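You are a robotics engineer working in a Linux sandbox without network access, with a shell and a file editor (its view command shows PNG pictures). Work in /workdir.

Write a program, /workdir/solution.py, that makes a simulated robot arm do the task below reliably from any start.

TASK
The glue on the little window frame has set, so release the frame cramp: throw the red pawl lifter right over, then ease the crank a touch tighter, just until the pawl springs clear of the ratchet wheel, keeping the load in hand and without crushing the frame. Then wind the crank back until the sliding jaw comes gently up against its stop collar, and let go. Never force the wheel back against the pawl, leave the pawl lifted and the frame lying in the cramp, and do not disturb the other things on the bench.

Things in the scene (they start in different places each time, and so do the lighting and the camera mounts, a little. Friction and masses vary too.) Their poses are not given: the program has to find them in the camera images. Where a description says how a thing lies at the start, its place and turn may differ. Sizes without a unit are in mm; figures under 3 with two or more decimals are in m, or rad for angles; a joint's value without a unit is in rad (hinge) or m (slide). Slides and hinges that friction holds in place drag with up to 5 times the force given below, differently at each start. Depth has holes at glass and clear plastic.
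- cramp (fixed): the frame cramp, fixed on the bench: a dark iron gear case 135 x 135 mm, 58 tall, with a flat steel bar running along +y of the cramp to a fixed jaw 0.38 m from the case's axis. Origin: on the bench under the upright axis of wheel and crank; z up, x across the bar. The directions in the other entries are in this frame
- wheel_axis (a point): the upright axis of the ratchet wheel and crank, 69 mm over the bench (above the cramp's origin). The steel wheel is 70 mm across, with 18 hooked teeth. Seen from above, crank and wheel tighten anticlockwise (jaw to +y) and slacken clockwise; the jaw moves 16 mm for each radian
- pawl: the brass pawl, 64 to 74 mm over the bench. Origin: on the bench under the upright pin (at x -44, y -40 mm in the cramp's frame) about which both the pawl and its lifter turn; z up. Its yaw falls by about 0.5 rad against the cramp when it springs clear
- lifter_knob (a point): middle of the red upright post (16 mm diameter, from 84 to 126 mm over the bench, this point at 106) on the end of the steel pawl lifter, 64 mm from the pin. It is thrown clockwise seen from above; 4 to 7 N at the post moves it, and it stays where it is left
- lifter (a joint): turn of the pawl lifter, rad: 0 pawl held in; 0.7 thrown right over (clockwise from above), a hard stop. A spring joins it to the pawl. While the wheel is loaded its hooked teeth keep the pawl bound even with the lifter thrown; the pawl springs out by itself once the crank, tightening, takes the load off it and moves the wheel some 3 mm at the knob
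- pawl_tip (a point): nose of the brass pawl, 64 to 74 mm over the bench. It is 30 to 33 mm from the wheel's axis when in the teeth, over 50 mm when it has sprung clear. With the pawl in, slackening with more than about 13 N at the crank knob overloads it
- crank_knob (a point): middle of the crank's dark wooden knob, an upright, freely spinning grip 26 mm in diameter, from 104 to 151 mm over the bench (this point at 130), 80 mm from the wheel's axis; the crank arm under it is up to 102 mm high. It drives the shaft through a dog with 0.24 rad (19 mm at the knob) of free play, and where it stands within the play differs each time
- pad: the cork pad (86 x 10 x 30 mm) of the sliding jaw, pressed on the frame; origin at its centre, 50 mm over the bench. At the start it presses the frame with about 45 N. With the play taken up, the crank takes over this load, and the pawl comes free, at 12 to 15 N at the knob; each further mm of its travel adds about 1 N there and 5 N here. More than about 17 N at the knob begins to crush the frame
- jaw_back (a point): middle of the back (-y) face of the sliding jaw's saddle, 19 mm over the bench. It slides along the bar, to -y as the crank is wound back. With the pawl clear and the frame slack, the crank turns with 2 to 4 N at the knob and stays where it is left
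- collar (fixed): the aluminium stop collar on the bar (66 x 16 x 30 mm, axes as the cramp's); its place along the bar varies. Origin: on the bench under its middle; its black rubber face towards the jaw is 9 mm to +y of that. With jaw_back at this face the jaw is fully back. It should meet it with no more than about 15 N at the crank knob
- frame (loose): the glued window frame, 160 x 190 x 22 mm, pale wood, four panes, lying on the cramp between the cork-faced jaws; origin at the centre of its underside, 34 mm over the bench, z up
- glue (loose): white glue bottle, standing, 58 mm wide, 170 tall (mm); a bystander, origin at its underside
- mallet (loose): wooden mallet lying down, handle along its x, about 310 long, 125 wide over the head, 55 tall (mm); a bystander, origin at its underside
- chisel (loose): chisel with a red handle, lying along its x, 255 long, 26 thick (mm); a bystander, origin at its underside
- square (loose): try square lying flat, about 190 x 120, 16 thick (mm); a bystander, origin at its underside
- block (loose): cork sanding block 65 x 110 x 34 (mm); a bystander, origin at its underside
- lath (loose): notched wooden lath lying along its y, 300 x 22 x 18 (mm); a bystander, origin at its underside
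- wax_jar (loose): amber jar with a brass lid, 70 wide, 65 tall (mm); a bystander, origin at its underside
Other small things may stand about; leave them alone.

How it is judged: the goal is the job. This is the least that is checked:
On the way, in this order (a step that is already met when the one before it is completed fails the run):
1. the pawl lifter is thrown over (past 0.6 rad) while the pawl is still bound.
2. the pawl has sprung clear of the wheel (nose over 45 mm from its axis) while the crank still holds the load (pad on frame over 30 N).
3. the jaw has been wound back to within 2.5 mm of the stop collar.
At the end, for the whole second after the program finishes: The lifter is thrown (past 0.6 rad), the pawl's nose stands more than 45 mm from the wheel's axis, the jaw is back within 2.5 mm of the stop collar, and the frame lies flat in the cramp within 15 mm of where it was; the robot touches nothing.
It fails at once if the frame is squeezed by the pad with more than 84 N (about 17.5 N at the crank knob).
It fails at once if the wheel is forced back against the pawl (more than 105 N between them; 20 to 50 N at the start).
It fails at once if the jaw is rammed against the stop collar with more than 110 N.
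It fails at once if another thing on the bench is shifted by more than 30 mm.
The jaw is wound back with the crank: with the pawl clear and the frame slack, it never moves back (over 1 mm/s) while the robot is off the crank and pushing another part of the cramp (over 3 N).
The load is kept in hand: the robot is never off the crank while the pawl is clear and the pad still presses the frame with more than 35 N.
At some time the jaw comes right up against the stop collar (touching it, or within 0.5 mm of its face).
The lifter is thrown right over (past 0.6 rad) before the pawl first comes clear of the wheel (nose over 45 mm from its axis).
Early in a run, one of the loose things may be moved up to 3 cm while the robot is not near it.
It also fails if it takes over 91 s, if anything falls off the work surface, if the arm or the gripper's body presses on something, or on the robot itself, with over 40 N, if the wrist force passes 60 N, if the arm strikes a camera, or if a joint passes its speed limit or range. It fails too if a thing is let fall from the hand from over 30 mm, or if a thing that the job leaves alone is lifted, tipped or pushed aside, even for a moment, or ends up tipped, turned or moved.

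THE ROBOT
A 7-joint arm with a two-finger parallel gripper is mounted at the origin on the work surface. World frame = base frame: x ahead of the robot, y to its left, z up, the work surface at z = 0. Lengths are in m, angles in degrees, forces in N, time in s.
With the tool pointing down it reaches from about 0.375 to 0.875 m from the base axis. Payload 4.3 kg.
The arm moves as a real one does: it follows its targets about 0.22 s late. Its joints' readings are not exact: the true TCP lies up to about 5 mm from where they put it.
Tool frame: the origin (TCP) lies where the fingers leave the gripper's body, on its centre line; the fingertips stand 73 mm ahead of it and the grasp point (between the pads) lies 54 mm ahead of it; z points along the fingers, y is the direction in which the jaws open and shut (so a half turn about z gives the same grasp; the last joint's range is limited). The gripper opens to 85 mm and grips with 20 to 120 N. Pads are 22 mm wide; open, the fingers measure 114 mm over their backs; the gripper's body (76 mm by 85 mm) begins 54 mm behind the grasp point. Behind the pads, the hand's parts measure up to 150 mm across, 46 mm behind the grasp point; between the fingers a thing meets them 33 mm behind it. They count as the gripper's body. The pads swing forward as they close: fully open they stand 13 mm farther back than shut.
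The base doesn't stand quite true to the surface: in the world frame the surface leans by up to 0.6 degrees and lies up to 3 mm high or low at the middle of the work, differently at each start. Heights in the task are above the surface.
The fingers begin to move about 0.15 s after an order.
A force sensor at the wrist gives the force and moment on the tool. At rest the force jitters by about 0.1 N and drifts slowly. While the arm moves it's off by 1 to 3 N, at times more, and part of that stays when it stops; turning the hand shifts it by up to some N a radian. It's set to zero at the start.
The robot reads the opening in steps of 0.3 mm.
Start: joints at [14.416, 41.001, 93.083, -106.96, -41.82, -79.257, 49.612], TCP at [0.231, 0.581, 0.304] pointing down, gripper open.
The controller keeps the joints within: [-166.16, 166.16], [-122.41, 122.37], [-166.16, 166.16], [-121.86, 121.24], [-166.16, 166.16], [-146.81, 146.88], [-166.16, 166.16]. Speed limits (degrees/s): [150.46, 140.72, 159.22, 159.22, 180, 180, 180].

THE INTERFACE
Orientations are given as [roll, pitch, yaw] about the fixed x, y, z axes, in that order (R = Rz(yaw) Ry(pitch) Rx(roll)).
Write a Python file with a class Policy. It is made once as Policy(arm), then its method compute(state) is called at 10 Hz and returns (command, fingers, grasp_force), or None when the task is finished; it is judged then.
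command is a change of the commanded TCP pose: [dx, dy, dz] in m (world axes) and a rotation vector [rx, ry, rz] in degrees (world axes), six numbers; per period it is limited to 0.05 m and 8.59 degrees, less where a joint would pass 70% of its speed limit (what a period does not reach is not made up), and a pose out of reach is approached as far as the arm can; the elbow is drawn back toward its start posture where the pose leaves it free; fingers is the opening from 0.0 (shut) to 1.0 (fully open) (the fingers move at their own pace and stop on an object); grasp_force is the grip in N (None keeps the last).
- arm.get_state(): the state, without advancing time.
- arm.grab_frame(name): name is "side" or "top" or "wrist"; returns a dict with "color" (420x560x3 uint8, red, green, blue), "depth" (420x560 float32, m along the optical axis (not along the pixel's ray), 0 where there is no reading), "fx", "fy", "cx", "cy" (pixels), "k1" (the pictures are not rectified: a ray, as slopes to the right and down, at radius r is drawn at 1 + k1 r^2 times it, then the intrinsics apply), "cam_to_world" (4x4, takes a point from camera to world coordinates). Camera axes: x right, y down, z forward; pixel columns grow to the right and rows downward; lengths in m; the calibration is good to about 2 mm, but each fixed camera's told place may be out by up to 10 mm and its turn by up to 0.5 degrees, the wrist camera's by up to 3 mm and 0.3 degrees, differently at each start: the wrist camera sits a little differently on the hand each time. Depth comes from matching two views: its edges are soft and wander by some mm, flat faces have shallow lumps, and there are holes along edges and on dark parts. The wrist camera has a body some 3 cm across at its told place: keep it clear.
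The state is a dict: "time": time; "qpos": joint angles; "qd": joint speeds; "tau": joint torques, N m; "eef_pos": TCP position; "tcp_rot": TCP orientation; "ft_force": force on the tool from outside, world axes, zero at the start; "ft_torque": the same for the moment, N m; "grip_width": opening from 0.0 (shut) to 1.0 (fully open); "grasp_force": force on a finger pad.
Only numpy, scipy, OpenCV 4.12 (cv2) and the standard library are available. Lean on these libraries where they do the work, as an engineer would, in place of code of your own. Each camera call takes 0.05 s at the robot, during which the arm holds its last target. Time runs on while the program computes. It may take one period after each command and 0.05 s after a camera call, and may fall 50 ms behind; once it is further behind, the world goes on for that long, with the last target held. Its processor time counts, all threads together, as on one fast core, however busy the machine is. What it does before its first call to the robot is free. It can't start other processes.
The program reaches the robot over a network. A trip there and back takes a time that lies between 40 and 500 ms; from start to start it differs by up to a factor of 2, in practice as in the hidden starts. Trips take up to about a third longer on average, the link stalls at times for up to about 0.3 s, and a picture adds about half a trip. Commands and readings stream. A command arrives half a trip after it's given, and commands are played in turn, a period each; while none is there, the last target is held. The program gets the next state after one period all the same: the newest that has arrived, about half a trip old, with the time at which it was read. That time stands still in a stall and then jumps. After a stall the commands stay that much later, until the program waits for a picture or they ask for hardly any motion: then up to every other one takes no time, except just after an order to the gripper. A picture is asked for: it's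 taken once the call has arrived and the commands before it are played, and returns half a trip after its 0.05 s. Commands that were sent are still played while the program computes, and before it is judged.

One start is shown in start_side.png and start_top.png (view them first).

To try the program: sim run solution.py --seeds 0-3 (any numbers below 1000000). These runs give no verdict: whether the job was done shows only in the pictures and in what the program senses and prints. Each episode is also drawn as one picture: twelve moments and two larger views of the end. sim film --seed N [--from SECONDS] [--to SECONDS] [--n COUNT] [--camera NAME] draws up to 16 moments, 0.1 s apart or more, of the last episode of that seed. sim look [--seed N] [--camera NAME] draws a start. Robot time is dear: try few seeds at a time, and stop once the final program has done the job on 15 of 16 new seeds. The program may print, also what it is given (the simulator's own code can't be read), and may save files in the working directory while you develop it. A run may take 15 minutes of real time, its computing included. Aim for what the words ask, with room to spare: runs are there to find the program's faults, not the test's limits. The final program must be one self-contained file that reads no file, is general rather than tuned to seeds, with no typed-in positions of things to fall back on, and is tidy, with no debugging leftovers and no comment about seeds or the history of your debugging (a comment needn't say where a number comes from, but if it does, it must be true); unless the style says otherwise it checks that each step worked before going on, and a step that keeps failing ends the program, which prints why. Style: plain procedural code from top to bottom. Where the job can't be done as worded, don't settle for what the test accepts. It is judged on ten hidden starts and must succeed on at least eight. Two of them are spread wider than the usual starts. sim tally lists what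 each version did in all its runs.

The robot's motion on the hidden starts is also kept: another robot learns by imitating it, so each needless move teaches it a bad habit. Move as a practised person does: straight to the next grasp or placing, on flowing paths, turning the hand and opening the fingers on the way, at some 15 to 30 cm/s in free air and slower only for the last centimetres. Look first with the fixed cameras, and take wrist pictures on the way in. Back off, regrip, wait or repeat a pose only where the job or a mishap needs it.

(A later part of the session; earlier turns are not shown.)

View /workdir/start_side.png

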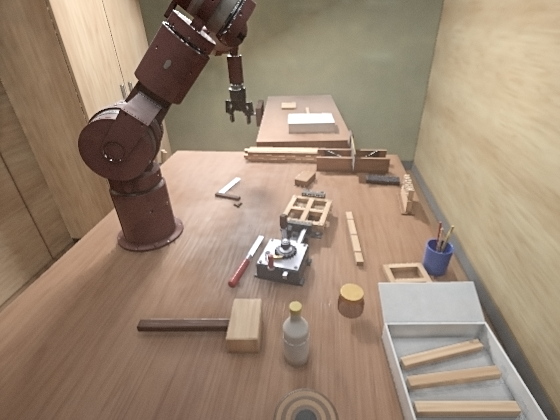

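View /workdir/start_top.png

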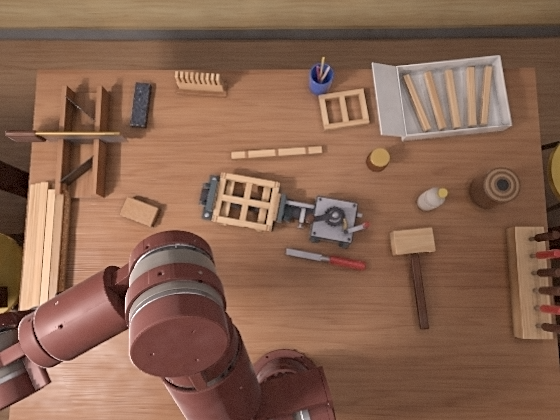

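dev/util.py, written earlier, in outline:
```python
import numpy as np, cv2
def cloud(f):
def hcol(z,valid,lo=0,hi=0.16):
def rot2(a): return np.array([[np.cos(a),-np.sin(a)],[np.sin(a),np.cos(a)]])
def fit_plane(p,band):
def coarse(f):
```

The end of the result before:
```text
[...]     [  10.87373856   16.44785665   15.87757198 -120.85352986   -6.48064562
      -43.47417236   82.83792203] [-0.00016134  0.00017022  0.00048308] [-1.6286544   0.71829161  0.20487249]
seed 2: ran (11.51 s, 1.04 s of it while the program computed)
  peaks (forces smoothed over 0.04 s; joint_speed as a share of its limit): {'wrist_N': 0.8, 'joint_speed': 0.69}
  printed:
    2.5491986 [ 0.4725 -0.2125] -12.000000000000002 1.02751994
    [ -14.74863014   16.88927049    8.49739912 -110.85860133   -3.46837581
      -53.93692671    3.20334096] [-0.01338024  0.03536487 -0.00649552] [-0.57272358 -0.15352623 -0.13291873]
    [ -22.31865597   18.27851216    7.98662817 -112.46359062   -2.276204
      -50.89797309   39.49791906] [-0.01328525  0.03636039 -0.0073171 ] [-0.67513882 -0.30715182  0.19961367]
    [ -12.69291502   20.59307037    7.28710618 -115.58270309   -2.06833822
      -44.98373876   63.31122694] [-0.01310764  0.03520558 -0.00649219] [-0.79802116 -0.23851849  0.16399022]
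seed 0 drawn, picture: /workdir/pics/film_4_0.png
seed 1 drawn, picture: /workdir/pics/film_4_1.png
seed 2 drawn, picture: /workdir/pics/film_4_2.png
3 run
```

```bash
cd /workdir; python3 -c "
import sys; sys.path.insert(0,'dev')
from util import *
import pickle,glob
rows=[]
for fn in sorted(glob.glob('data/ex_*')):
    d=pickle.load(open(fn,'rb'))
    rows.append(np.hstack([d[k]['color'][...,::-1] for k in ('w1','w2','w3')]))
cv2.imwrite('pics/a.png',np.vstack(rows))
rows=[]
for fn in sorted(glob.glob('data/ex_*')):
    d=pickle.load(open(fn,'rb'))
    rows.append(np.hstack([hcol(cloud(d[k])[...,2],d[k]['depth']>0) for k in ('w1','w2','w3')]))
    print(d['w0']['cam_to_world'][:3,3],d['w1']['cam_to_world'][:3,3])
cv2.imwrite('pics/b.png',np.vstack(rows))
np.set_printoptions(precision=4,suppress=True,linewidth=200)
for s,p in d['log'][:48]: print(round(s['time'],3),p,s['eef_pos'],s['qd'].round(0),s['ft_force'].round(1))
"
```

View /workdir/pics/a.png

View /workdir/pics/b.png

```text
[0.51198724 0.11942008 0.36932233] [0.51503135 0.10915872 0.36955179]
[ 0.53341117 -0.00056812  0.36804898] [ 0.53672579 -0.01327812  0.36865568]
[ 0.52208613 -0.13146542  0.36014533] [ 0.52912135 -0.14626101  0.36110123]
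0.0 None [0.2305 0.5808 0.3035] [ 0.  0.  0. -0.  0. -0.  0.] [0. 0. 0.]
1.525 [0.2313 0.5784 0.3035] [0.2305 0.5808 0.3035] [ 0.  0. -0.  0. -0.  0. -0.] [ 0. -0.  0.]
1.625 [0.2335 0.5715 0.3035] [0.2305 0.5808 0.3035] [-0.  0. -0. -0. -0.  0. -0.] [-0.1 -0.1 -0.1]
1.717 [0.2371 0.5603 0.3034] [0.2309 0.5806 0.3037] [-2. -1.  1. -0.  0. -0.  2.] [-0.2 -0.  -0.7]
1.825 [0.2419 0.5453 0.3033] [0.2322 0.5783 0.3043] [-9. -5.  4. -8.  5.  7.  5.] [ 0.6  0.8 -0.8]
1.917 [0.2479 0.5267 0.3032] [0.2335 0.5712 0.3041] [-15.  -9.   6. -15.   8.   9.   7.] [-1.4 -0.1  1.3]
2.025 [0.2549 0.5048 0.3031] [0.2375 0.5572 0.3038] [-22. -13.   9. -19.  11.  12.   9.] [-1.2  1.7 -0.4]
2.117 [0.2629 0.48   0.303 ] [0.2426 0.543  0.304 ] [-27. -15.  11. -21.  13.  15.  10.] [-0.1  1.1 -1.1]
2.225 [0.2717 0.4526 0.3029] [0.2494 0.5232 0.3044] [-34. -19.  15. -25.  17.  18.  10.] [-0.1  2.1 -1. ]
2.325 [0.2813 0.423  0.3028] [0.2561 0.5016 0.3043] [-38. -27.  11. -26.  26.  28.   0.] [ 0.5  0.9 -1. ]
2.425 [0.2914 0.3914 0.3026] [0.2615 0.478  0.3027] [-26. -48. -19. -21.  46.  44. -33.] [-0.8  1.8  1.5]
2.525 [0.3021 0.3582 0.3024] [0.267  0.4533 0.2985] [  7. -60. -74.  -9.  55.  42. -52.] [-1.5 -0.7  1. ]
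2.625 [0.3132 0.3237 0.3023] [0.2786 0.4273 0.2959] [  34.  -51. -105.   -2.   48.   31.  -55.] [-0.2 -0.6 -0.3]
2.725 [0.3246 0.2882 0.3021] [0.2892 0.4031 0.2964] [  48.  -33. -110.   -0.   39.   22.  -51.] [ 1.3  1.6 -1.6]
2.825 [0.3362 0.252  0.3019] [0.2967 0.3787 0.2965] [  50.  -19. -109.    0.   32.   16.  -46.] [-2.8  0.1 -2.1]
2.925 [0.348  0.2156 0.3018] [0.3047 0.3504 0.2956] [  47.  -11. -108.   -0.   26.   11.  -41.] [-1.2  2.4 -0.5]
3.017 [0.3597 0.1791 0.3016] [0.3138 0.3199 0.2947] [  38.   -7. -101.   -0.   21.    8.  -36.] [ 0.2 -0.5 -0. ]
3.125 [0.3713 0.1429 0.3014] [0.3255 0.2812 0.2942] [ 23.  -3. -85.   0.  16.   6. -31.] [ 0.1 -0.5  0.1]
3.217 [0.3827 0.1075 0.3012] [0.3353 0.248  0.2939] [  9.  -1. -69.  -0.  13.   4. -27.] [-0.2 -2.5 -0.9]
3.317 [0.3938 0.0729 0.3011] [0.3455 0.212  0.2934] [ -4.   0. -52.   0.   9.   3. -24.] [ 1.4 -2.1 -0.2]
3.425 [0.4045 0.0397 0.3009] [0.3559 0.1749 0.2936] [-18.   0. -36.   1.   6.   2. -21.] [-1.6 -0.1  0.4]
3.525 [0.4147 0.0081 0.3008] [0.3664 0.1422 0.2942] [-28.   3. -26.   4.   4.   1. -19.] [0.8 0.8 1.5]
3.625 [ 0.4242 -0.0215  0.3006] [0.3773 0.1097 0.2944] [-31.   6. -22.   7.   3.  -0. -18.] [-1.1 -2.5  0.1]
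3.725 [ 0.433  -0.0489  0.3005] [0.3882 0.0773 0.2942] [-32.   8. -19.  10.   3.  -0. -17.] [-1.4 -1.9  0.9]
3.825 [ 0.441  -0.0737  0.3004] [0.399  0.0462 0.2939] [-31.  10. -17.  13.   3.  -0. -15.] [-0.4  0.1  1. ]
3.925 [ 0.448  -0.0955  0.3003] [0.4093 0.017  0.2936] [-29.  11. -14.  14.   3.  -2. -13.] [0.4 1.3 1.3]
4.025 [ 0.454  -0.1142  0.3002] [ 0.4178 -0.0101  0.2934] [-27.  12. -11.  15.   3.  -4. -11.] [ 1.3 -0.6 -1.1]
4.117 [ 0.4588 -0.1292  0.3001] [ 0.425  -0.0327  0.2932] [-24.  12.  -9.  15.   2.  -4.  -9.] [-1.1 -1.6  1. ]
4.225 [ 0.4624 -0.1403  0.3   ] [ 0.4325 -0.0564  0.293 ] [-23.  10.  -5.  14.   1.  -4.  -6.] [-0.6 -0.1  0. ]
4.325 [ 0.4646 -0.1473  0.3   ] [ 0.4385 -0.0749  0.2928] [-21.   8.   0.  11.   0.  -3.  -2.] [ 1.  -0.6  0. ]
4.425 [ 0.4654 -0.1497  0.3   ] [ 0.4425 -0.0909  0.2927] [-20.   5.   3.   8.   0.  -3.   0.] [-1.5 -0.7 -0.6]
4.683 [ 0.4654 -0.1497  0.3   ] [ 0.4489 -0.1106  0.2929] [-9.  0.  9.  2. -5. -2.  2.] [-0.7 -0.7  0.7]
4.783 [ 0.4654 -0.1497  0.3   ] [ 0.4507 -0.1121  0.2935] [-4.  0.  4.  1. -2. -1.  3.] [-0.2 -0.1 -0.1]
4.875 [ 0.4654 -0.1497  0.3   ] [ 0.4517 -0.1131  0.2935] [-6. -0.  7.  0. -4. -0.  3.] [-0.3 -0.4  0.1]
4.983 [ 0.4654 -0.1497  0.3   ] [ 0.4541 -0.1134  0.2933] [-9. -1. 12. -0. -4. -0.  4.] [-0.8 -0.7 -1.3]
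5.083 [ 0.4654 -0.1497  0.3   ] [ 0.4558 -0.113   0.2934] [-9. -2. 11. -3. -3. -0.  4.] [-0.1 -0.2 -0.3]
5.183 [ 0.4654 -0.1497  0.3   ] [ 0.4544 -0.1133  0.2932] [-8. -3.  9. -5. -3. -0.  3.] [-0.3 -0.6 -0.5]
5.283 [ 0.4654 -0.1497  0.3   ] [ 0.4525 -0.1139  0.2932] [-7. -3.  8. -4. -3. -0.  3.] [-0.5 -0.3 -0. ]
5.383 [ 0.4654 -0.1497  0.3   ] [ 0.452  -0.1143  0.2935] [-6. -2.  8. -2. -3.  0.  3.] [-0.6 -0.2 -0.1]
5.65 [ 0.4651 -0.1504  0.2997] [ 0.4521 -0.1139  0.2933] [-3. -1.  3. -1. -1.  0.  1.] [-0.5 -0.1 -0.1]
5.75 [ 0.4643 -0.1524  0.299 ] [ 0.4519 -0.1141  0.2932] [-1. -0.  1. -1. -1.  0.  2.] [-0.2 -0.4  0.1]
5.85 [ 0.4631 -0.1555  0.2979] [ 0.4516 -0.1147  0.2932] [-3. -0.  2. -1. -1.  0.  6.] [-0.6 -0.7  0.2]
5.95 [ 0.4615 -0.1596  0.2965] [ 0.451  -0.1154  0.2928] [-4. -0.  3. -1. -0.  0. 12.] [-0.7 -0.2 -0.2]
6.05 [ 0.4596 -0.1643  0.2948] [ 0.4499 -0.1173  0.2921] [-4.  0.  0. -1. -0.  2. 18.] [-1.3  0.4  1. ]
6.15 [ 0.4576 -0.1696  0.293 ] [ 0.4493 -0.1205  0.2915] [-4.  0.  0. -1.  0.  2. 23.] [-0.7  0.7 -0.2]
6.25 [ 0.4554 -0.1751  0.291 ] [ 0.4486 -0.1238  0.2911] [-4.  0. -2. -1. -0.  2. 27.] [-0.7 -1.   0.5]
6.342 [ 0.4532 -0.1808  0.289 ] [ 0.4474 -0.1283  0.2904] [-3.  1. -4. -0.  1.  2. 30.] [-0.4  1.3 -0.1]
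6.45 [ 0.451  -0.1863  0.287 ] [ 0.4451 -0.1343  0.2886] [-3.  2. -6. -0.  3.  3. 32.] [ 0.8 -0.2  1. ]
```

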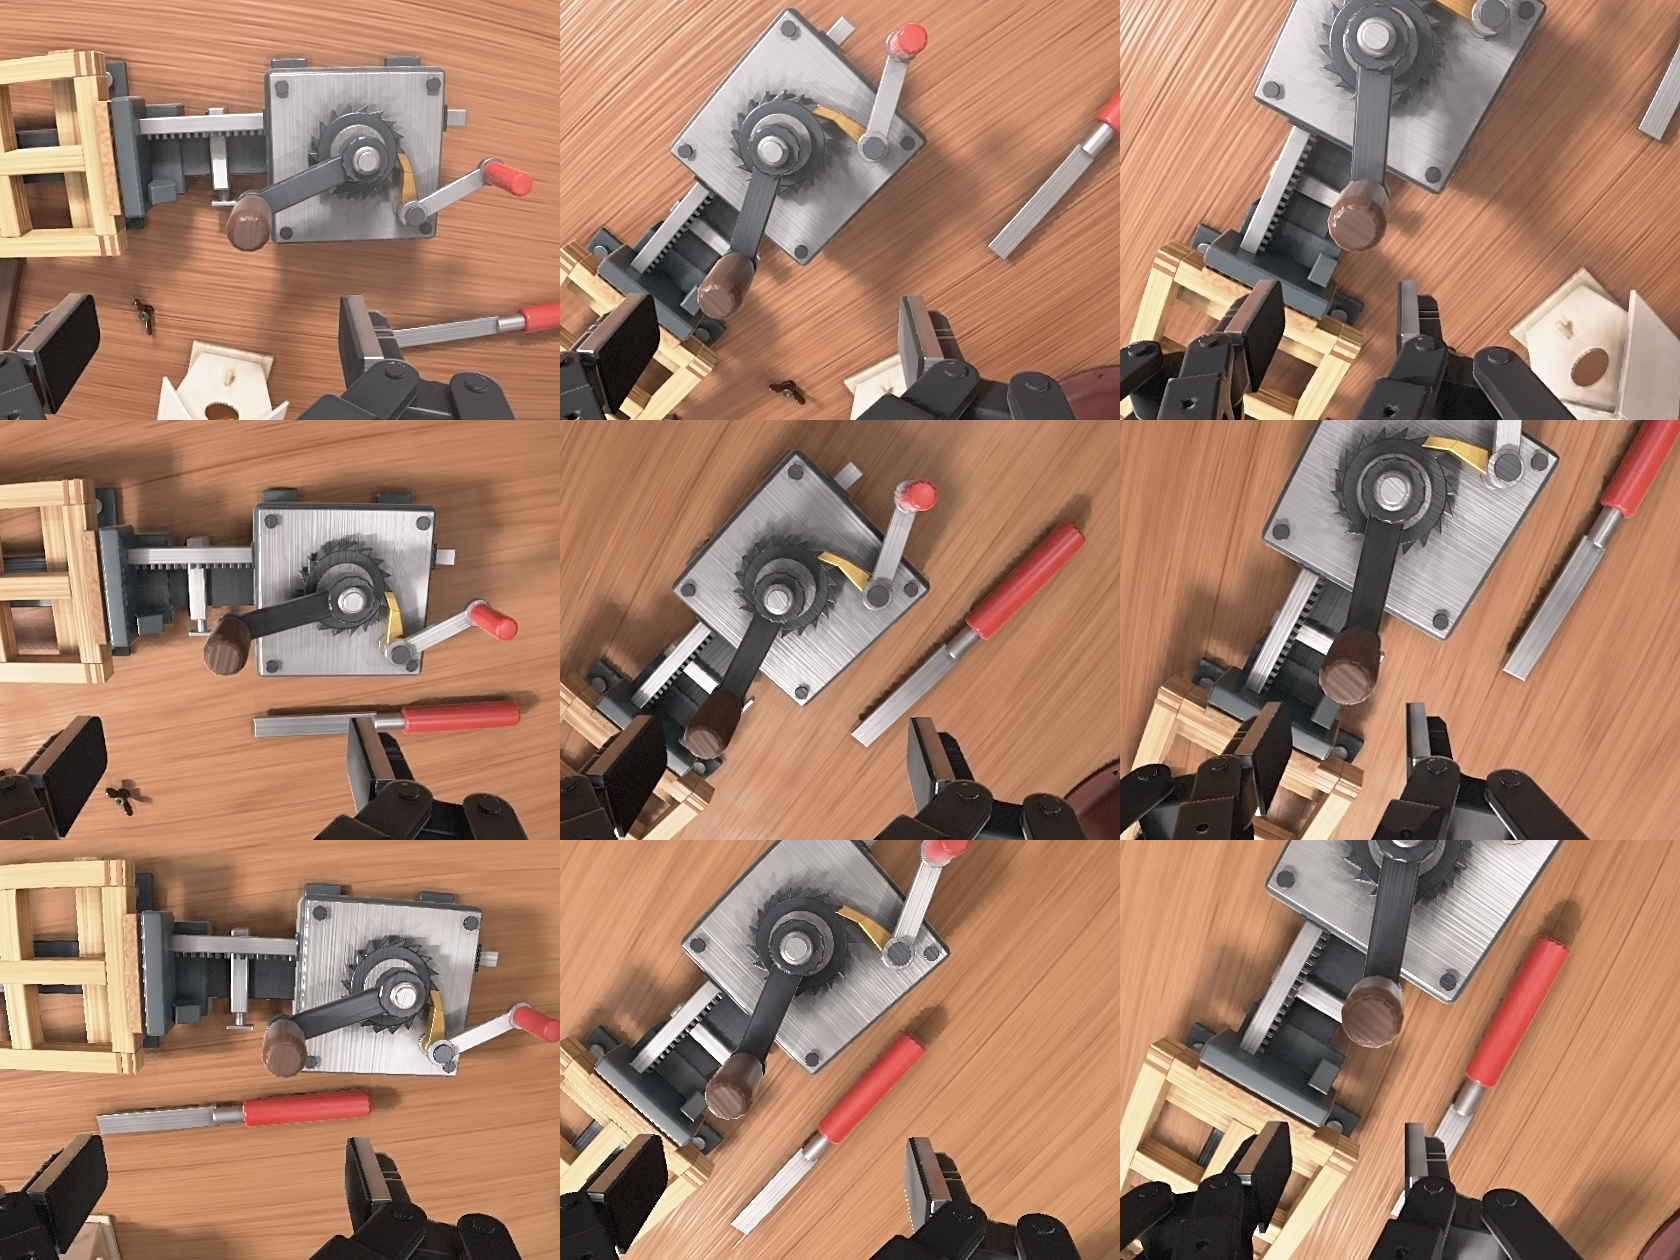

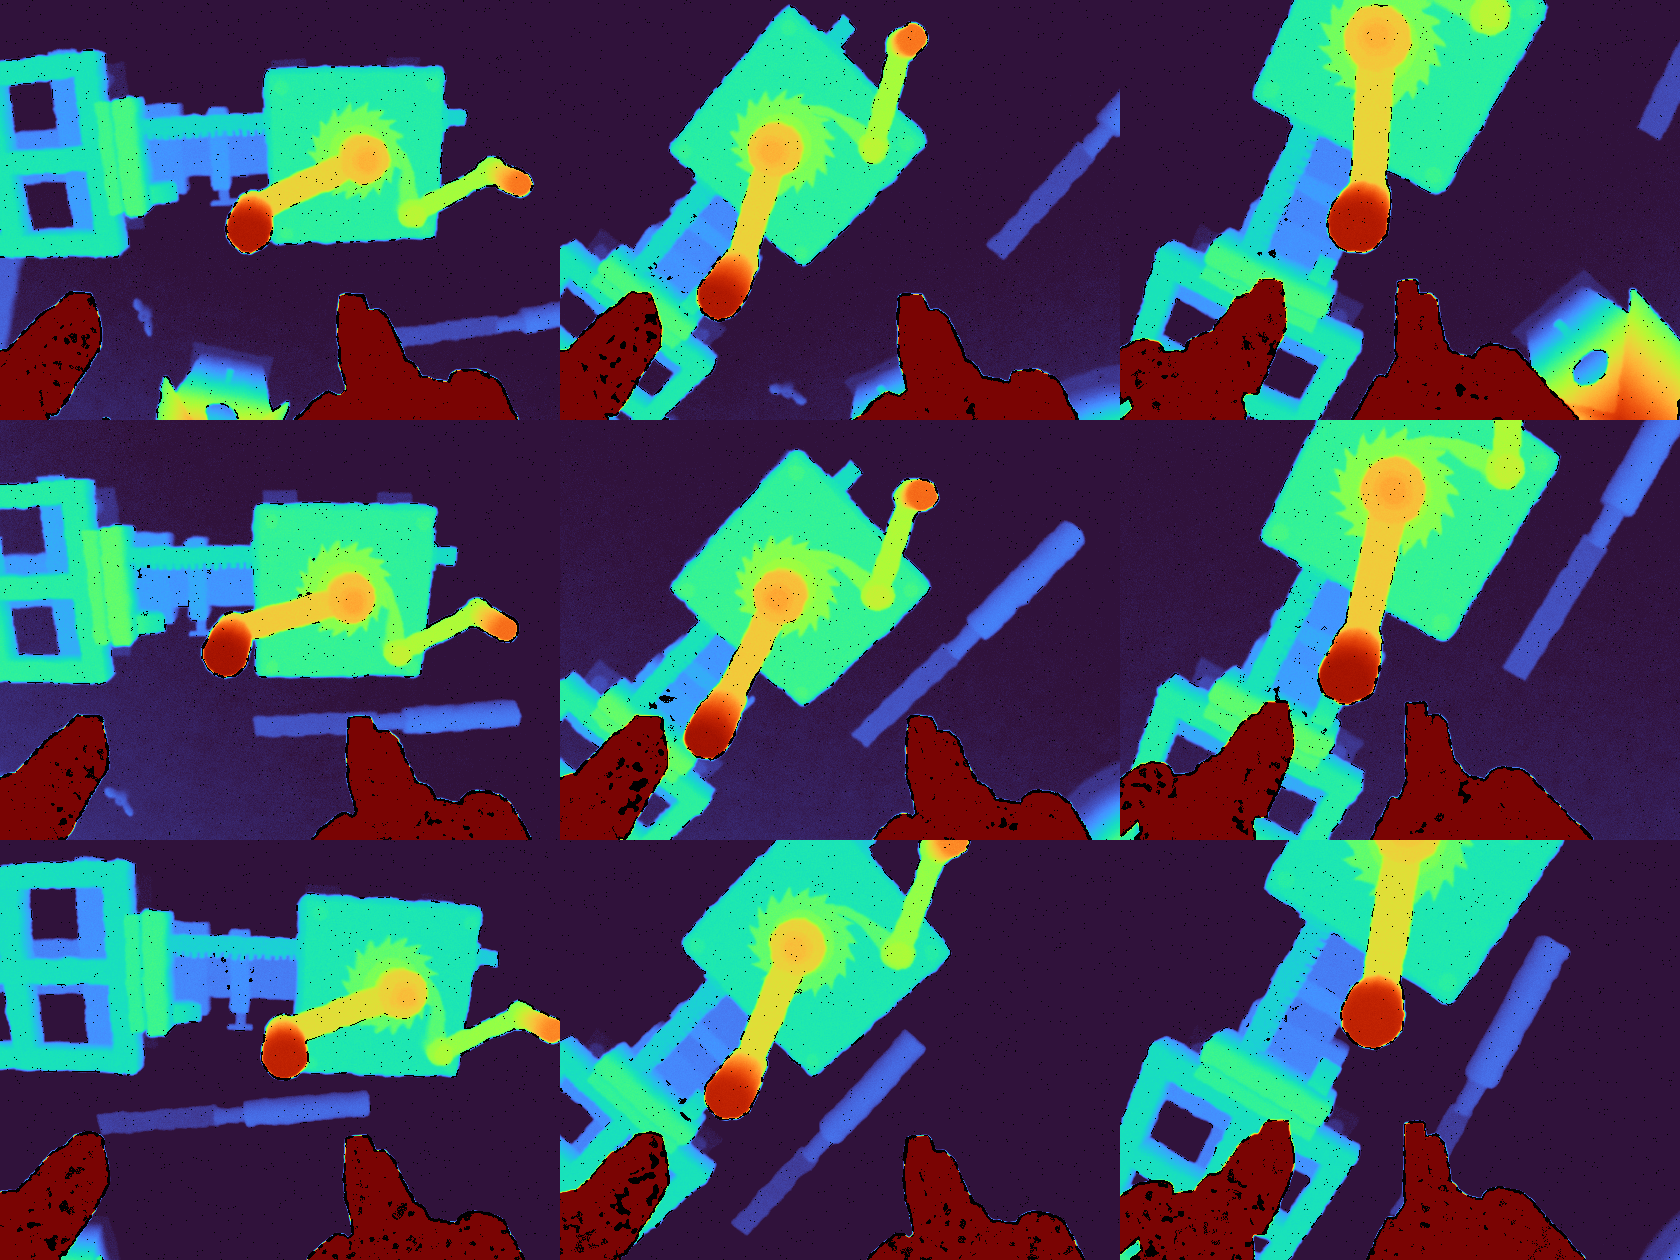

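```bash
cd /workdir; cat > dev/ortho.py <<'E'
import sys; sys.path.insert(0,'dev')
from util import *
import pickle,glob
from scipy.optimize import least_squares
np.set_printoptions(precision=4,suppress=True,linewidth=200)
rows=[]
for fn in sorted(glob.glob('data/ex_*')):
    d=pickle.load(open(fn,'rb')); c,yaw=d['coarse']
    for k in ('w0','w1','w2','w3'):
        f=d[k]; ok=f['depth']>0.16; P=cloud(f)[ok]; col=f['color'][ok]
        pl=fit_plane(P[P[:,2]<0.02][::5],(0.01,0.005,0.003)); h=P[:,2]-P[:,:2]@pl[:2]-pl[2]
        r=np.linalg.norm(P[:,:2]-c,axis=1)
        hub=P[(r<0.04)&(h>0.1)]; kn=(r<0.12)&(h>0.142)&(h<0.16)
        red=(col[:,0]>1.8*col[:,1].astype(float))&(h>0.118)&(r<0.14)&(r>0.07)&~(np.linalg.norm(P[:,:2]-P[kn,:2].mean(0),axis=1)<0.03)
        top=(r<0.06)&(abs(h-0.058)<0.005)
        print(k,pl,'case',np.median(h[top]).round(4),'hub',hub.mean(0),'knob',P[kn].mean(0),np.percentile(h[kn],80).round(4),'post',P[red].mean(0) if red.any() else None, np.linalg.norm(P[kn,:2].mean(0)-hub.mean(0)[:2]).round(4))
        if k=='w1':
            a=hub.mean(0)[:2]; q=(P[:,:2]-a)@rot2(yaw)
            S=2400; u=((0.2-q[:,1])*S).astype(int); v=((0.08-q[:,0])*S).astype(int)
            m=(u>=0)&(u<800)&(v>=0)&(v<390); o=np.argsort(h[m])
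            im=np.zeros((392,802,3),np.uint8); H=np.zeros((392,802))
            for du in (0,1,2):
              for dv in (0,1,2):
                im[v[m][o]+dv,u[m][o]+du]=col[m][o][:,::-1]; H[v[m][o]+dv,u[m][o]+du]=h[m][o]
            rows.append(np.hstack([im,hcol(H,H!=0,0,0.08)]))
            for x in (-0.02,-0.01,0.0):
                print(x,[int(1000*np.median(h[(abs(q[:,0]-x)<0.003)&(abs(q[:,1]-y)<0.001)]) ) if ((abs(q[:,0]-x)<0.003)&(abs(q[:,1]-y)<0.001)).any() else -1 for y in np.arange(0.07,0.19,0.002)])
            print([int(1000*np.median(h[abs(np.linalg.norm(q,axis=1)-rr)<0.001])) for rr in np.arange(0.001,0.04,0.002)])
cv2.imwrite('pics/a.png',np.vstack(rows))
E
python3 dev/ortho.py
```

View /workdir/pics/a.png

```text
w0 [-0.0177  0.0042  0.0051] case 0.0609 hub [0.4654 0.0654 0.1024] knob [0.4333 0.1169 0.1477] 0.1515 post [ 0.4749 -0.0374  0.1235] 0.0608
w1 [-0.0177  0.0043  0.0051] case 0.0609 hub [0.4655 0.0651 0.1029] knob [0.4334 0.1165 0.1476] 0.1514 post [ 0.4745 -0.035   0.1247] 0.0606
-0.02 [28, 29, 29, 29, 29, 30, 33, 34, 34, 35, 34, 34, 33, 30, 28, 30, 28, 28, 28, 28, 28, 29, 28, 29, 30, 31, 32, 32, 32, 33, 33, 33, 33, 32, 32, 32, 35, 53, 66, 67, 66, 67, 66, 66, 64, 62, 61, 64, 64, 64, 64, 63, 60, 57, 56, 56, 56, 55, 55, 55]
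-0.01 [30, 30, 29, 30, 30, 31, 34, 34, 34, 35, 34, 35, 33, 31, 30, 29, 30, 29, 30, 29, 30, 30, 30, 29, 29, 31, 31, 31, 31, 31, 31, 31, 31, 31, 31, 31, 34, 54, 66, 67, 67, 66, 66, 66, 66, 63, 62, 64, 65, 64, 64, 61, 59, 56, 55, 55, 56, 55, 56, 55]
0.0 [29, 29, 29, 29, 30, 30, 33, 34, 34, 34, 34, 34, 34, 32, 30, 29, 29, 29, 29, 29, 29, 29, 29, 29, 29, 31, 31, 32, 32, 32, 32, 31, 31, 32, 31, 31, 32, 49, 66, 66, 66, 66, 66, 66, 65, 63, 61, 64, 64, 64, 64, 63, 60, 58, 55, 55, 55, 55, 55, 55]
[102, 102, 102, 101, 101, 101, 101, 101, 101, 98, 79, 78, 76, 75, 74, 72, 64, 62, 61, 61]
w2 [-0.0153  0.0053  0.0043] case 0.0609 hub [0.4672 0.0624 0.1024] knob [0.4339 0.1138 0.1474] 0.1512 post [ 0.4784 -0.0452  0.1223] 0.0612
w3 [-0.0148  0.0038  0.0038] case 0.0609 hub [0.4662 0.0632 0.1017] knob [0.4331 0.1147 0.1476] 0.1514 post [0.4245 0.1613 0.1632] 0.0612
w0 [-0.0073  0.0143  0.0036] case 0.0608 hub [ 0.4681 -0.0336  0.1054] knob [0.463  0.0335 0.1503] 0.1513 post [ 0.4367 -0.1281  0.1247] 0.0673
w1 [-0.0071  0.0145  0.0036] case 0.0608 hub [ 0.4677 -0.0336  0.1067] knob [0.4631 0.033  0.1503] 0.1513 post [ 0.4373 -0.1181  0.1294] 0.0668
-0.02 [150, 150, 150, 146, 88, 30, 30, 29, 29, 29, 29, 29, 29, 32, 35, 34, 35, 34, 34, 34, 33, 30, 29, 30, 29, 29, 30, 30, 32, 32, 32, 32, 32, 31, 31, 32, 32, 33, 33, 34, 52, 66, 66, 66, 66, 66, 66, 65, 62, 61, 64, 64, 64, 63, 61, 58, 56, 55, 55, 55]
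-0.01 [133, 130, 129, 30, 29, 30, 29, 30, 29, 29, 30, 29, 30, 33, 34, 35, 35, 34, 34, 33, 31, 30, 30, 29, 29, 30, 29, 30, 31, 32, 31, 31, 31, 31, 31, 31, 32, 31, 31, 56, 46, 66, 66, 66, 66, 66, 66, 64, 63, 61, 64, 64, 64, 64, 61, 59, 56, 55, 56, 55]
0.0 [29, 29, 29, 29, 30, 29, 29, 30, 29, 29, 29, 30, 30, 34, 34, 34, 34, 34, 34, 34, 31, 30, 30, 30, 30, 29, 29, 29, 31, 31, 31, 31, 31, 32, 31, 32, 32, 31, 31, 31, 51, 66, 66, 66, 66, 66, 66, 65, 63, 61, 64, 64, 64, 64, 63, 60, 57, 55, 55, 55]
[106, 106, 106, 104, 103, 102, 102, 101, 101, 99, 81, 77, 75, 74, 74, 73, 70, 65, 61, 61]
w2 [-0.0028  0.0131  0.0021] case 0.0609 hub [ 0.4667 -0.0359  0.1055] knob [0.4608 0.0311 0.1502] 0.1511 post [ 0.4357 -0.134   0.1243] 0.0673
w3 [-0.0021  0.0109  0.0012] case 0.0609 hub [ 0.4661 -0.0344  0.1051] knob [0.4604 0.0328 0.1501] 0.1512 post [0.4409 0.0508 0.1693] 0.0674
w0 [-0.0039  0.0085 -0.0023] case 0.0608 hub [ 0.4669 -0.2044  0.0991] knob [ 0.4538 -0.1382  0.1444] 0.1513 post [ 0.3849 -0.1588  0.202 ] 0.0674
w1 [-0.004   0.0093 -0.0022] case 0.0608 hub [ 0.4671 -0.2048  0.099 ] knob [ 0.4535 -0.1383  0.1443] 0.1512 post [ 0.439  -0.3051  0.117 ] 0.0679
-0.02 [133, 129, 29, 29, 29, 29, 28, 29, 29, 29, 32, 34, 34, 34, 34, 34, 34, 32, 30, 29, 29, 29, 29, 29, 29, 29, 29, 30, 31, 31, 31, 31, 31, 32, 31, 32, 31, 32, 31, 48, 65, 66, 66, 66, 66, 66, 66, 63, 60, 63, 64, 64, 64, 63, 60, 57, 55, 56, 56, 55]
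-0.01 [29, 30, 29, 29, 30, 29, 30, 30, 29, 29, 31, 34, 34, 34, 34, 34, 34, 33, 31, 30, 29, 30, 29, 29, 29, 29, 29, 29, 31, 31, 32, 32, 32, 32, 32, 32, 31, 32, 32, 33, 56, 66, 66, 66, 66, 66, 66, 65, 61, 61, 64, 64, 64, 64, 62, 58, 56, 55, 56, 56]
0.0 [30, 29, 29, 29, 29, 30, 29, 29, 29, 29, 29, 33, 34, 34, 34, 34, 34, 34, 32, 30, 30, 29, 30, 30, 30, 30, 30, 30, 31, 32, 32, 32, 31, 31, 32, 32, 32, 31, 31, 32, 52, 66, 66, 66, 67, 66, 66, 63, 60, 62, 64, 64, 64, 64, 62, 59, 56, 55, 55, 56]
[106, 106, 105, 104, 102, 101, 101, 101, 100, 88, 78, 75, 74, 74, 73, 71, 65, 62, 61, 61]
w2 [-0.0045  0.0109 -0.0017] case 0.0608 hub [ 0.4661 -0.2058  0.0991] knob [ 0.4522 -0.1403  0.1441] 0.1511 post [ 0.4366 -0.3025  0.1178] 0.067
w3 [-0.0052  0.0104 -0.0016] case 0.0608 hub [ 0.4626 -0.1941  0.0972] knob [ 0.4514 -0.1388  0.1444] 0.1512 post [ 0.4314 -0.0918  0.151 ] 0.0564
```

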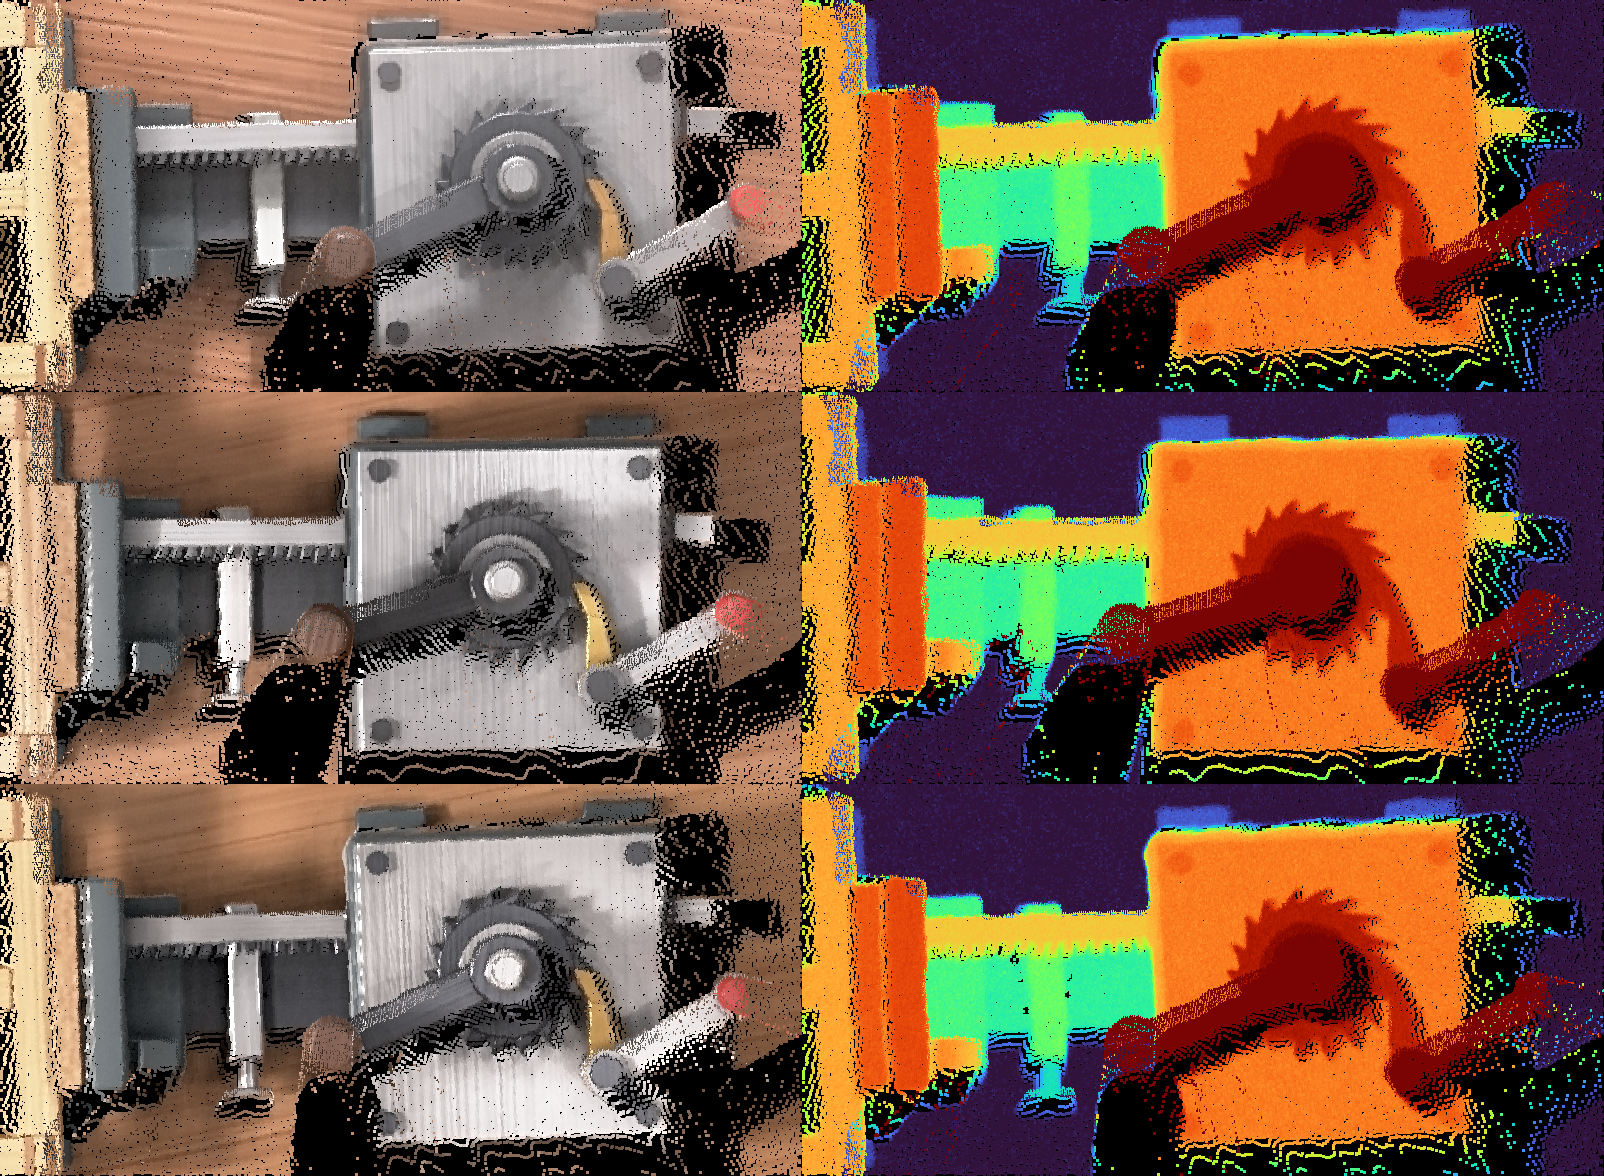

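```bash
cd /workdir; cat > dev/kin.py <<'E'
import pickle,glob,numpy as np
from scipy.optimize import least_squares
from scipy.spatial.transform import Rotation as R
np.set_printoptions(precision=4,suppress=True,linewidth=200)
S=[s for fn in glob.glob('data/ex_*') for s,_ in pickle.load(open(fn,'rb'))['log']][::2]
Q=np.radians([s['qpos'] for s in S]); P=np.array([s['eef_pos'] for s in S]); Rm=R.from_euler('xyz',[s['tcp_rot'] for s in S],degrees=True)
import itertools
def chain(Q,sg):
    M=R.identity(len(Q)); out=[]
    for i in range(7):
        ax=np.array([0,0,1.]) if i%2==0 else np.array([0,1.,0])
        M=M*R.from_rotvec(Q[:,i:i+1]*ax*sg[i]); out.append(M)
    return out
best=None
for sg in itertools.product((1,-1),repeat=7):
    d=chain(Q,sg)[-1].inv()*Rm; e=(d*d.mean().inv()).magnitude().std()+(d*d.mean().inv()).magnitude().mean()
    if best is None or e<best[0]: best=(e,sg,d.mean().as_euler('xyz',degrees=True))
print(best)
C=chain(Q,best[1])
A=np.concatenate([np.tile([[0],[0],[1.]],(len(Q),1,1))]+[C[i].as_matrix()[:,:,[0,2]] if i in(1,2,3,4,5) else C[i].as_matrix()[:,:,[0]] for i in range(6)],2).reshape(-1,13)
x=np.linalg.lstsq(A,P.ravel(),rcond=1e-4)[0]; print(x,np.abs(A@x-P.ravel()).max())
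E
python3 dev/kin.py
cat > dev/fing.py <<'E'
import sys; sys.path.insert(0,'dev')
from util import *
import pickle,glob
from scipy.spatial.transform import Rotation as R
np.set_printoptions(precision=4,suppress=True,linewidth=200)
rows=[]
for fn in sorted(glob.glob('data/ex_*')):
    d=pickle.load(open(fn,'rb')); s=d['log'][-1][0]; T=d['w3']['cam_to_world']
    Rt=R.from_euler('xyz',s['tcp_rot'],degrees=True).as_matrix()
    C=np.eye(4); C[:3,:3]=Rt.T@T[:3,:3]; C[:3,3]=Rt.T@(T[:3,3]-s['eef_pos']); print(C[:3,3],R.from_matrix(C[:3,:3]).as_euler('xyz',degrees=True),s['grip_width'],{k:round(d['w3'][k],3) for k in('fx','cx','cy','k1')})
    r=[]
    for k in ('w1','w3'):
        f=dict(d[k]); f['cam_to_world']=C; P=cloud(f); ok=(f['depth']>0)&(P[...,2]<0.085); p=P[ok]
        im=np.zeros((260,800,3),np.uint8)
        u=(400+p[:,1]*5000).astype(int); v=(440-p[:,2]*5000).astype(int); m=(u>=0)&(u<800)&(v>=0)&(v<260)
        im[v[m],u[m]]=hcol(p[m,0][:,None],np.ones((m.sum(),1),bool),-0.015,0.02)[:,0]
        im=cv2.dilate(im,np.ones((2,2))); im[:,400]=255; r.append(im)
    rows.append(np.hstack(r))
cv2.imwrite('pics/a.png',np.vstack(rows))
E
python3 dev/fing.py
```

View /workdir/pics/a.png

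```text
(np.float64(5.649370437827663e-16), (1, 1, 1, -1, 1, -1, 1), array([  0.   ,   0.   , 179.997]))
[ 0.0787  0.0219 -0.0693] [-17.6936  -0.0346  89.9354] 0.5000702576112412 {'fx': 427.787, 'cx': 283.164, 'cy': 214.271, 'k1': -0.136}
[ 0.0787  0.0219 -0.0693] [-17.6943  -0.0349  89.9389] 0.5000702576112412 {'fx': 427.787, 'cx': 283.164, 'cy': 214.271, 'k1': -0.136}
[ 0.0786  0.0219 -0.0693] [-17.7002  -0.0371  89.9448] 0.5000702576112412 {'fx': 427.787, 'cx': 283.164, 'cy': 214.271, 'k1': -0.136}
Traceback (most recent call last):
  File "/workdir/dev/kin.py", line 20, in <module>
    A=np.concatenate([np.tile([[0],[0],[1.]],(len(Q),1,1))]+[C[i].as_matrix()[:,:,[0,2]] if i in(1,2,3,4,5) else C[i].as_matrix()[:,:,[0]] for i in range(6)],2).reshape(-1,13)
ValueError: cannot reshape array of size 4392 into shape (13)
```

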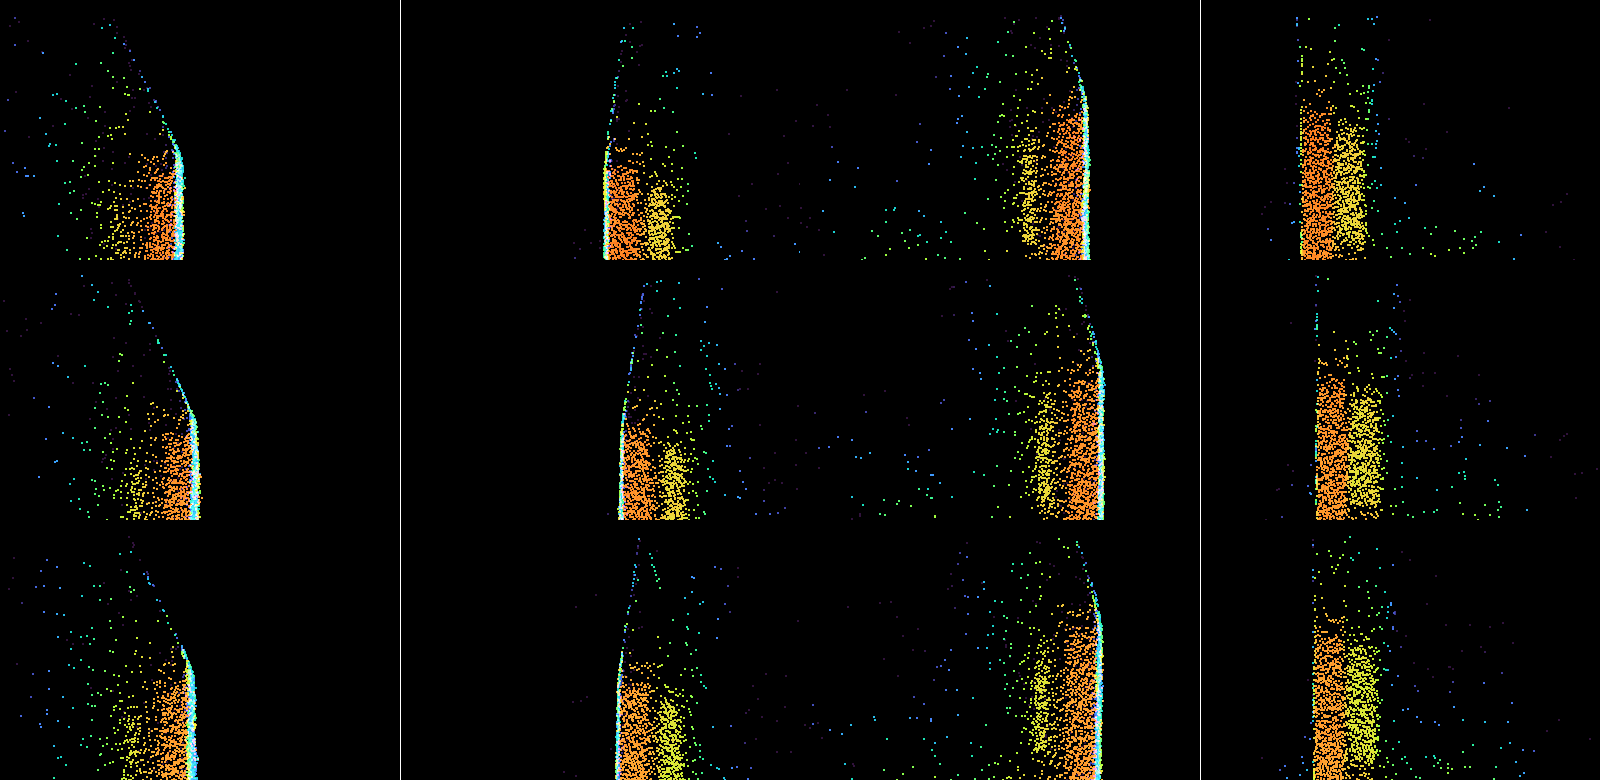

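```bash
cd /workdir; sed -i 's/reshape(-1,13)/reshape(-1,12)/' dev/kin.py; python3 dev/kin.py; python3 - <<'E'
import pickle,glob,numpy as np
np.set_printoptions(precision=3,suppress=True,linewidth=200)
for fn in sorted(glob.glob('data/ex_*')):
    d=pickle.load(open(fn,'rb'))
    for s,p in d['log'][::8]: print(s['eef_pos'],np.hypot(*s['eef_pos'][:2]).round(3),s['qpos'])
E
```

```text
(np.float64(5.649370437827663e-16), (1, 1, 1, -1, 1, -1, 1), array([  0.   ,   0.   , 179.997]))
[ 0.1973  0.0218  0.054   0.0243  0.0525  0.0243 -0.5784  0.1951  0.578   0.1951 -0.013  -0.3165] 0.055985206704367574
[0.231 0.581 0.304] 0.625 [  14.416   41.036   93.067 -106.976  -41.818  -79.257   49.612]
[0.248 0.543 0.304] 0.597 [   8.275   37.655   95.125 -111.812  -38.912  -75.905   52.494]
[0.318 0.389 0.302] 0.502 [  -2.115   13.976   75.81  -121.791  -16.826  -56.725   39.625]
[0.389 0.216 0.3  ] 0.445 [   3.838    8.554   37.69  -121.791   -6.747  -51.886   24.628]
[0.434 0.122 0.3  ] 0.451 [  -4.183    9.935   31.108 -119.633   -6.443  -51.843   22.356]
[0.434 0.12  0.3  ] 0.45 [  -4.277    9.967   31.02  -119.604   -6.518  -52.009   22.338]
[0.438 0.087 0.293] 0.446 [  -3.697   10.815   25.701 -119.604   -6.459  -50.641   39.337]
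[0.434 0.058 0.281] 0.438 [  -2.824   11.998   20.278 -120.159   -5.641  -48.694   57.34 ]
[0.432 0.064 0.278] 0.437 [  -1.679   12.277   19.808 -120.37    -5.534  -48.167   59.574]
[0.424 0.116 0.253] 0.439 [   8.012   15.355   16.563 -120.829   -5.879  -44.666   76.557]
[0.422 0.133 0.245] 0.443 [  10.874   16.448   15.878 -120.854   -6.481  -43.474   82.838]
[0.231 0.581 0.304] 0.625 [  14.415   41.036   93.067 -106.976  -41.818  -79.258   49.613]
[0.25  0.535 0.304] 0.59 [   7.033   36.797   95.499 -112.806  -38.164  -75.072   53.589]
[0.33  0.348 0.303] 0.48 [   4.715   10.279   59.663 -121.762  -11.691  -54.145   35.97 ]
[0.412 0.139 0.301] 0.435 [   1.269    8.856   28.281 -120.829   -5.552  -51.764   27.55 ]
[0.463 0.025 0.3  ] 0.464 [  -8.409   13.052   21.422 -115.206   -5.917  -52.902   27.333]
[0.464 0.024 0.3  ] 0.464 [  -8.522   13.124   21.327 -115.124   -5.949  -52.934   27.44 ]
[ 0.456 -0.007  0.292] 0.456 [  -8.303   13.594   16.594 -115.74    -5.203  -51.366   44.378]
[ 0.442 -0.034  0.28 ] 0.444 [  -7.521   14.43    11.443 -116.791   -3.725  -49.227   62.112]
[ 0.443 -0.027  0.277] 0.443 [  -6.619   14.731   11.311 -117.011   -3.611  -48.703   64.488]
[0.452 0.024 0.252] 0.452 [   0.361   17.914   10.787 -117.19    -4.156  -45.531   81.52 ]
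[0.457 0.04  0.245] 0.459 [   2.688   19.086   10.459 -116.855   -4.652  -44.529   87.419]
[0.231 0.581 0.304] 0.625 [  14.417   41.036   93.067 -106.976  -41.818  -79.257   49.613]
[0.249 0.523 0.304] 0.58 [   5.114   35.752   96.916 -114.61   -37.129  -74.009   53.313]
[0.314 0.32  0.295] 0.448 [  17.246    9.731   42.103 -121.734   -8.244  -53.22    24.114]
[0.399 0.046 0.294] 0.402 [   9.474   11.245    4.94  -118.89    -1.475  -51.33     5.438]
[ 0.451 -0.112  0.293] 0.464 [ -10.31    17.888    3.16  -109.619   -1.48   -53.871    1.199]
[ 0.452 -0.114  0.293] 0.466 [ -16.314   16.513   10.452 -111.415   -4.059  -53.938    3.923]
[ 0.443 -0.14   0.286] 0.464 [ -19.067   16.945    9.59  -112.      -3.676  -52.686   20.462]
[ 0.43  -0.171  0.274] 0.463 [ -21.617   18.268    7.156 -112.224   -2.276  -50.997   38.794]
[ 0.43  -0.168  0.271] 0.462 [ -22.746   18.082    8.903 -113.012   -2.735  -50.437   41.572]
[ 0.443 -0.115  0.248] 0.458 [ -15.433   19.633    8.107 -115.102   -2.623  -46.433   57.394]
[ 0.446 -0.098  0.239] 0.456 [ -12.693   20.593    7.287 -115.583   -2.068  -44.984   63.311]
```

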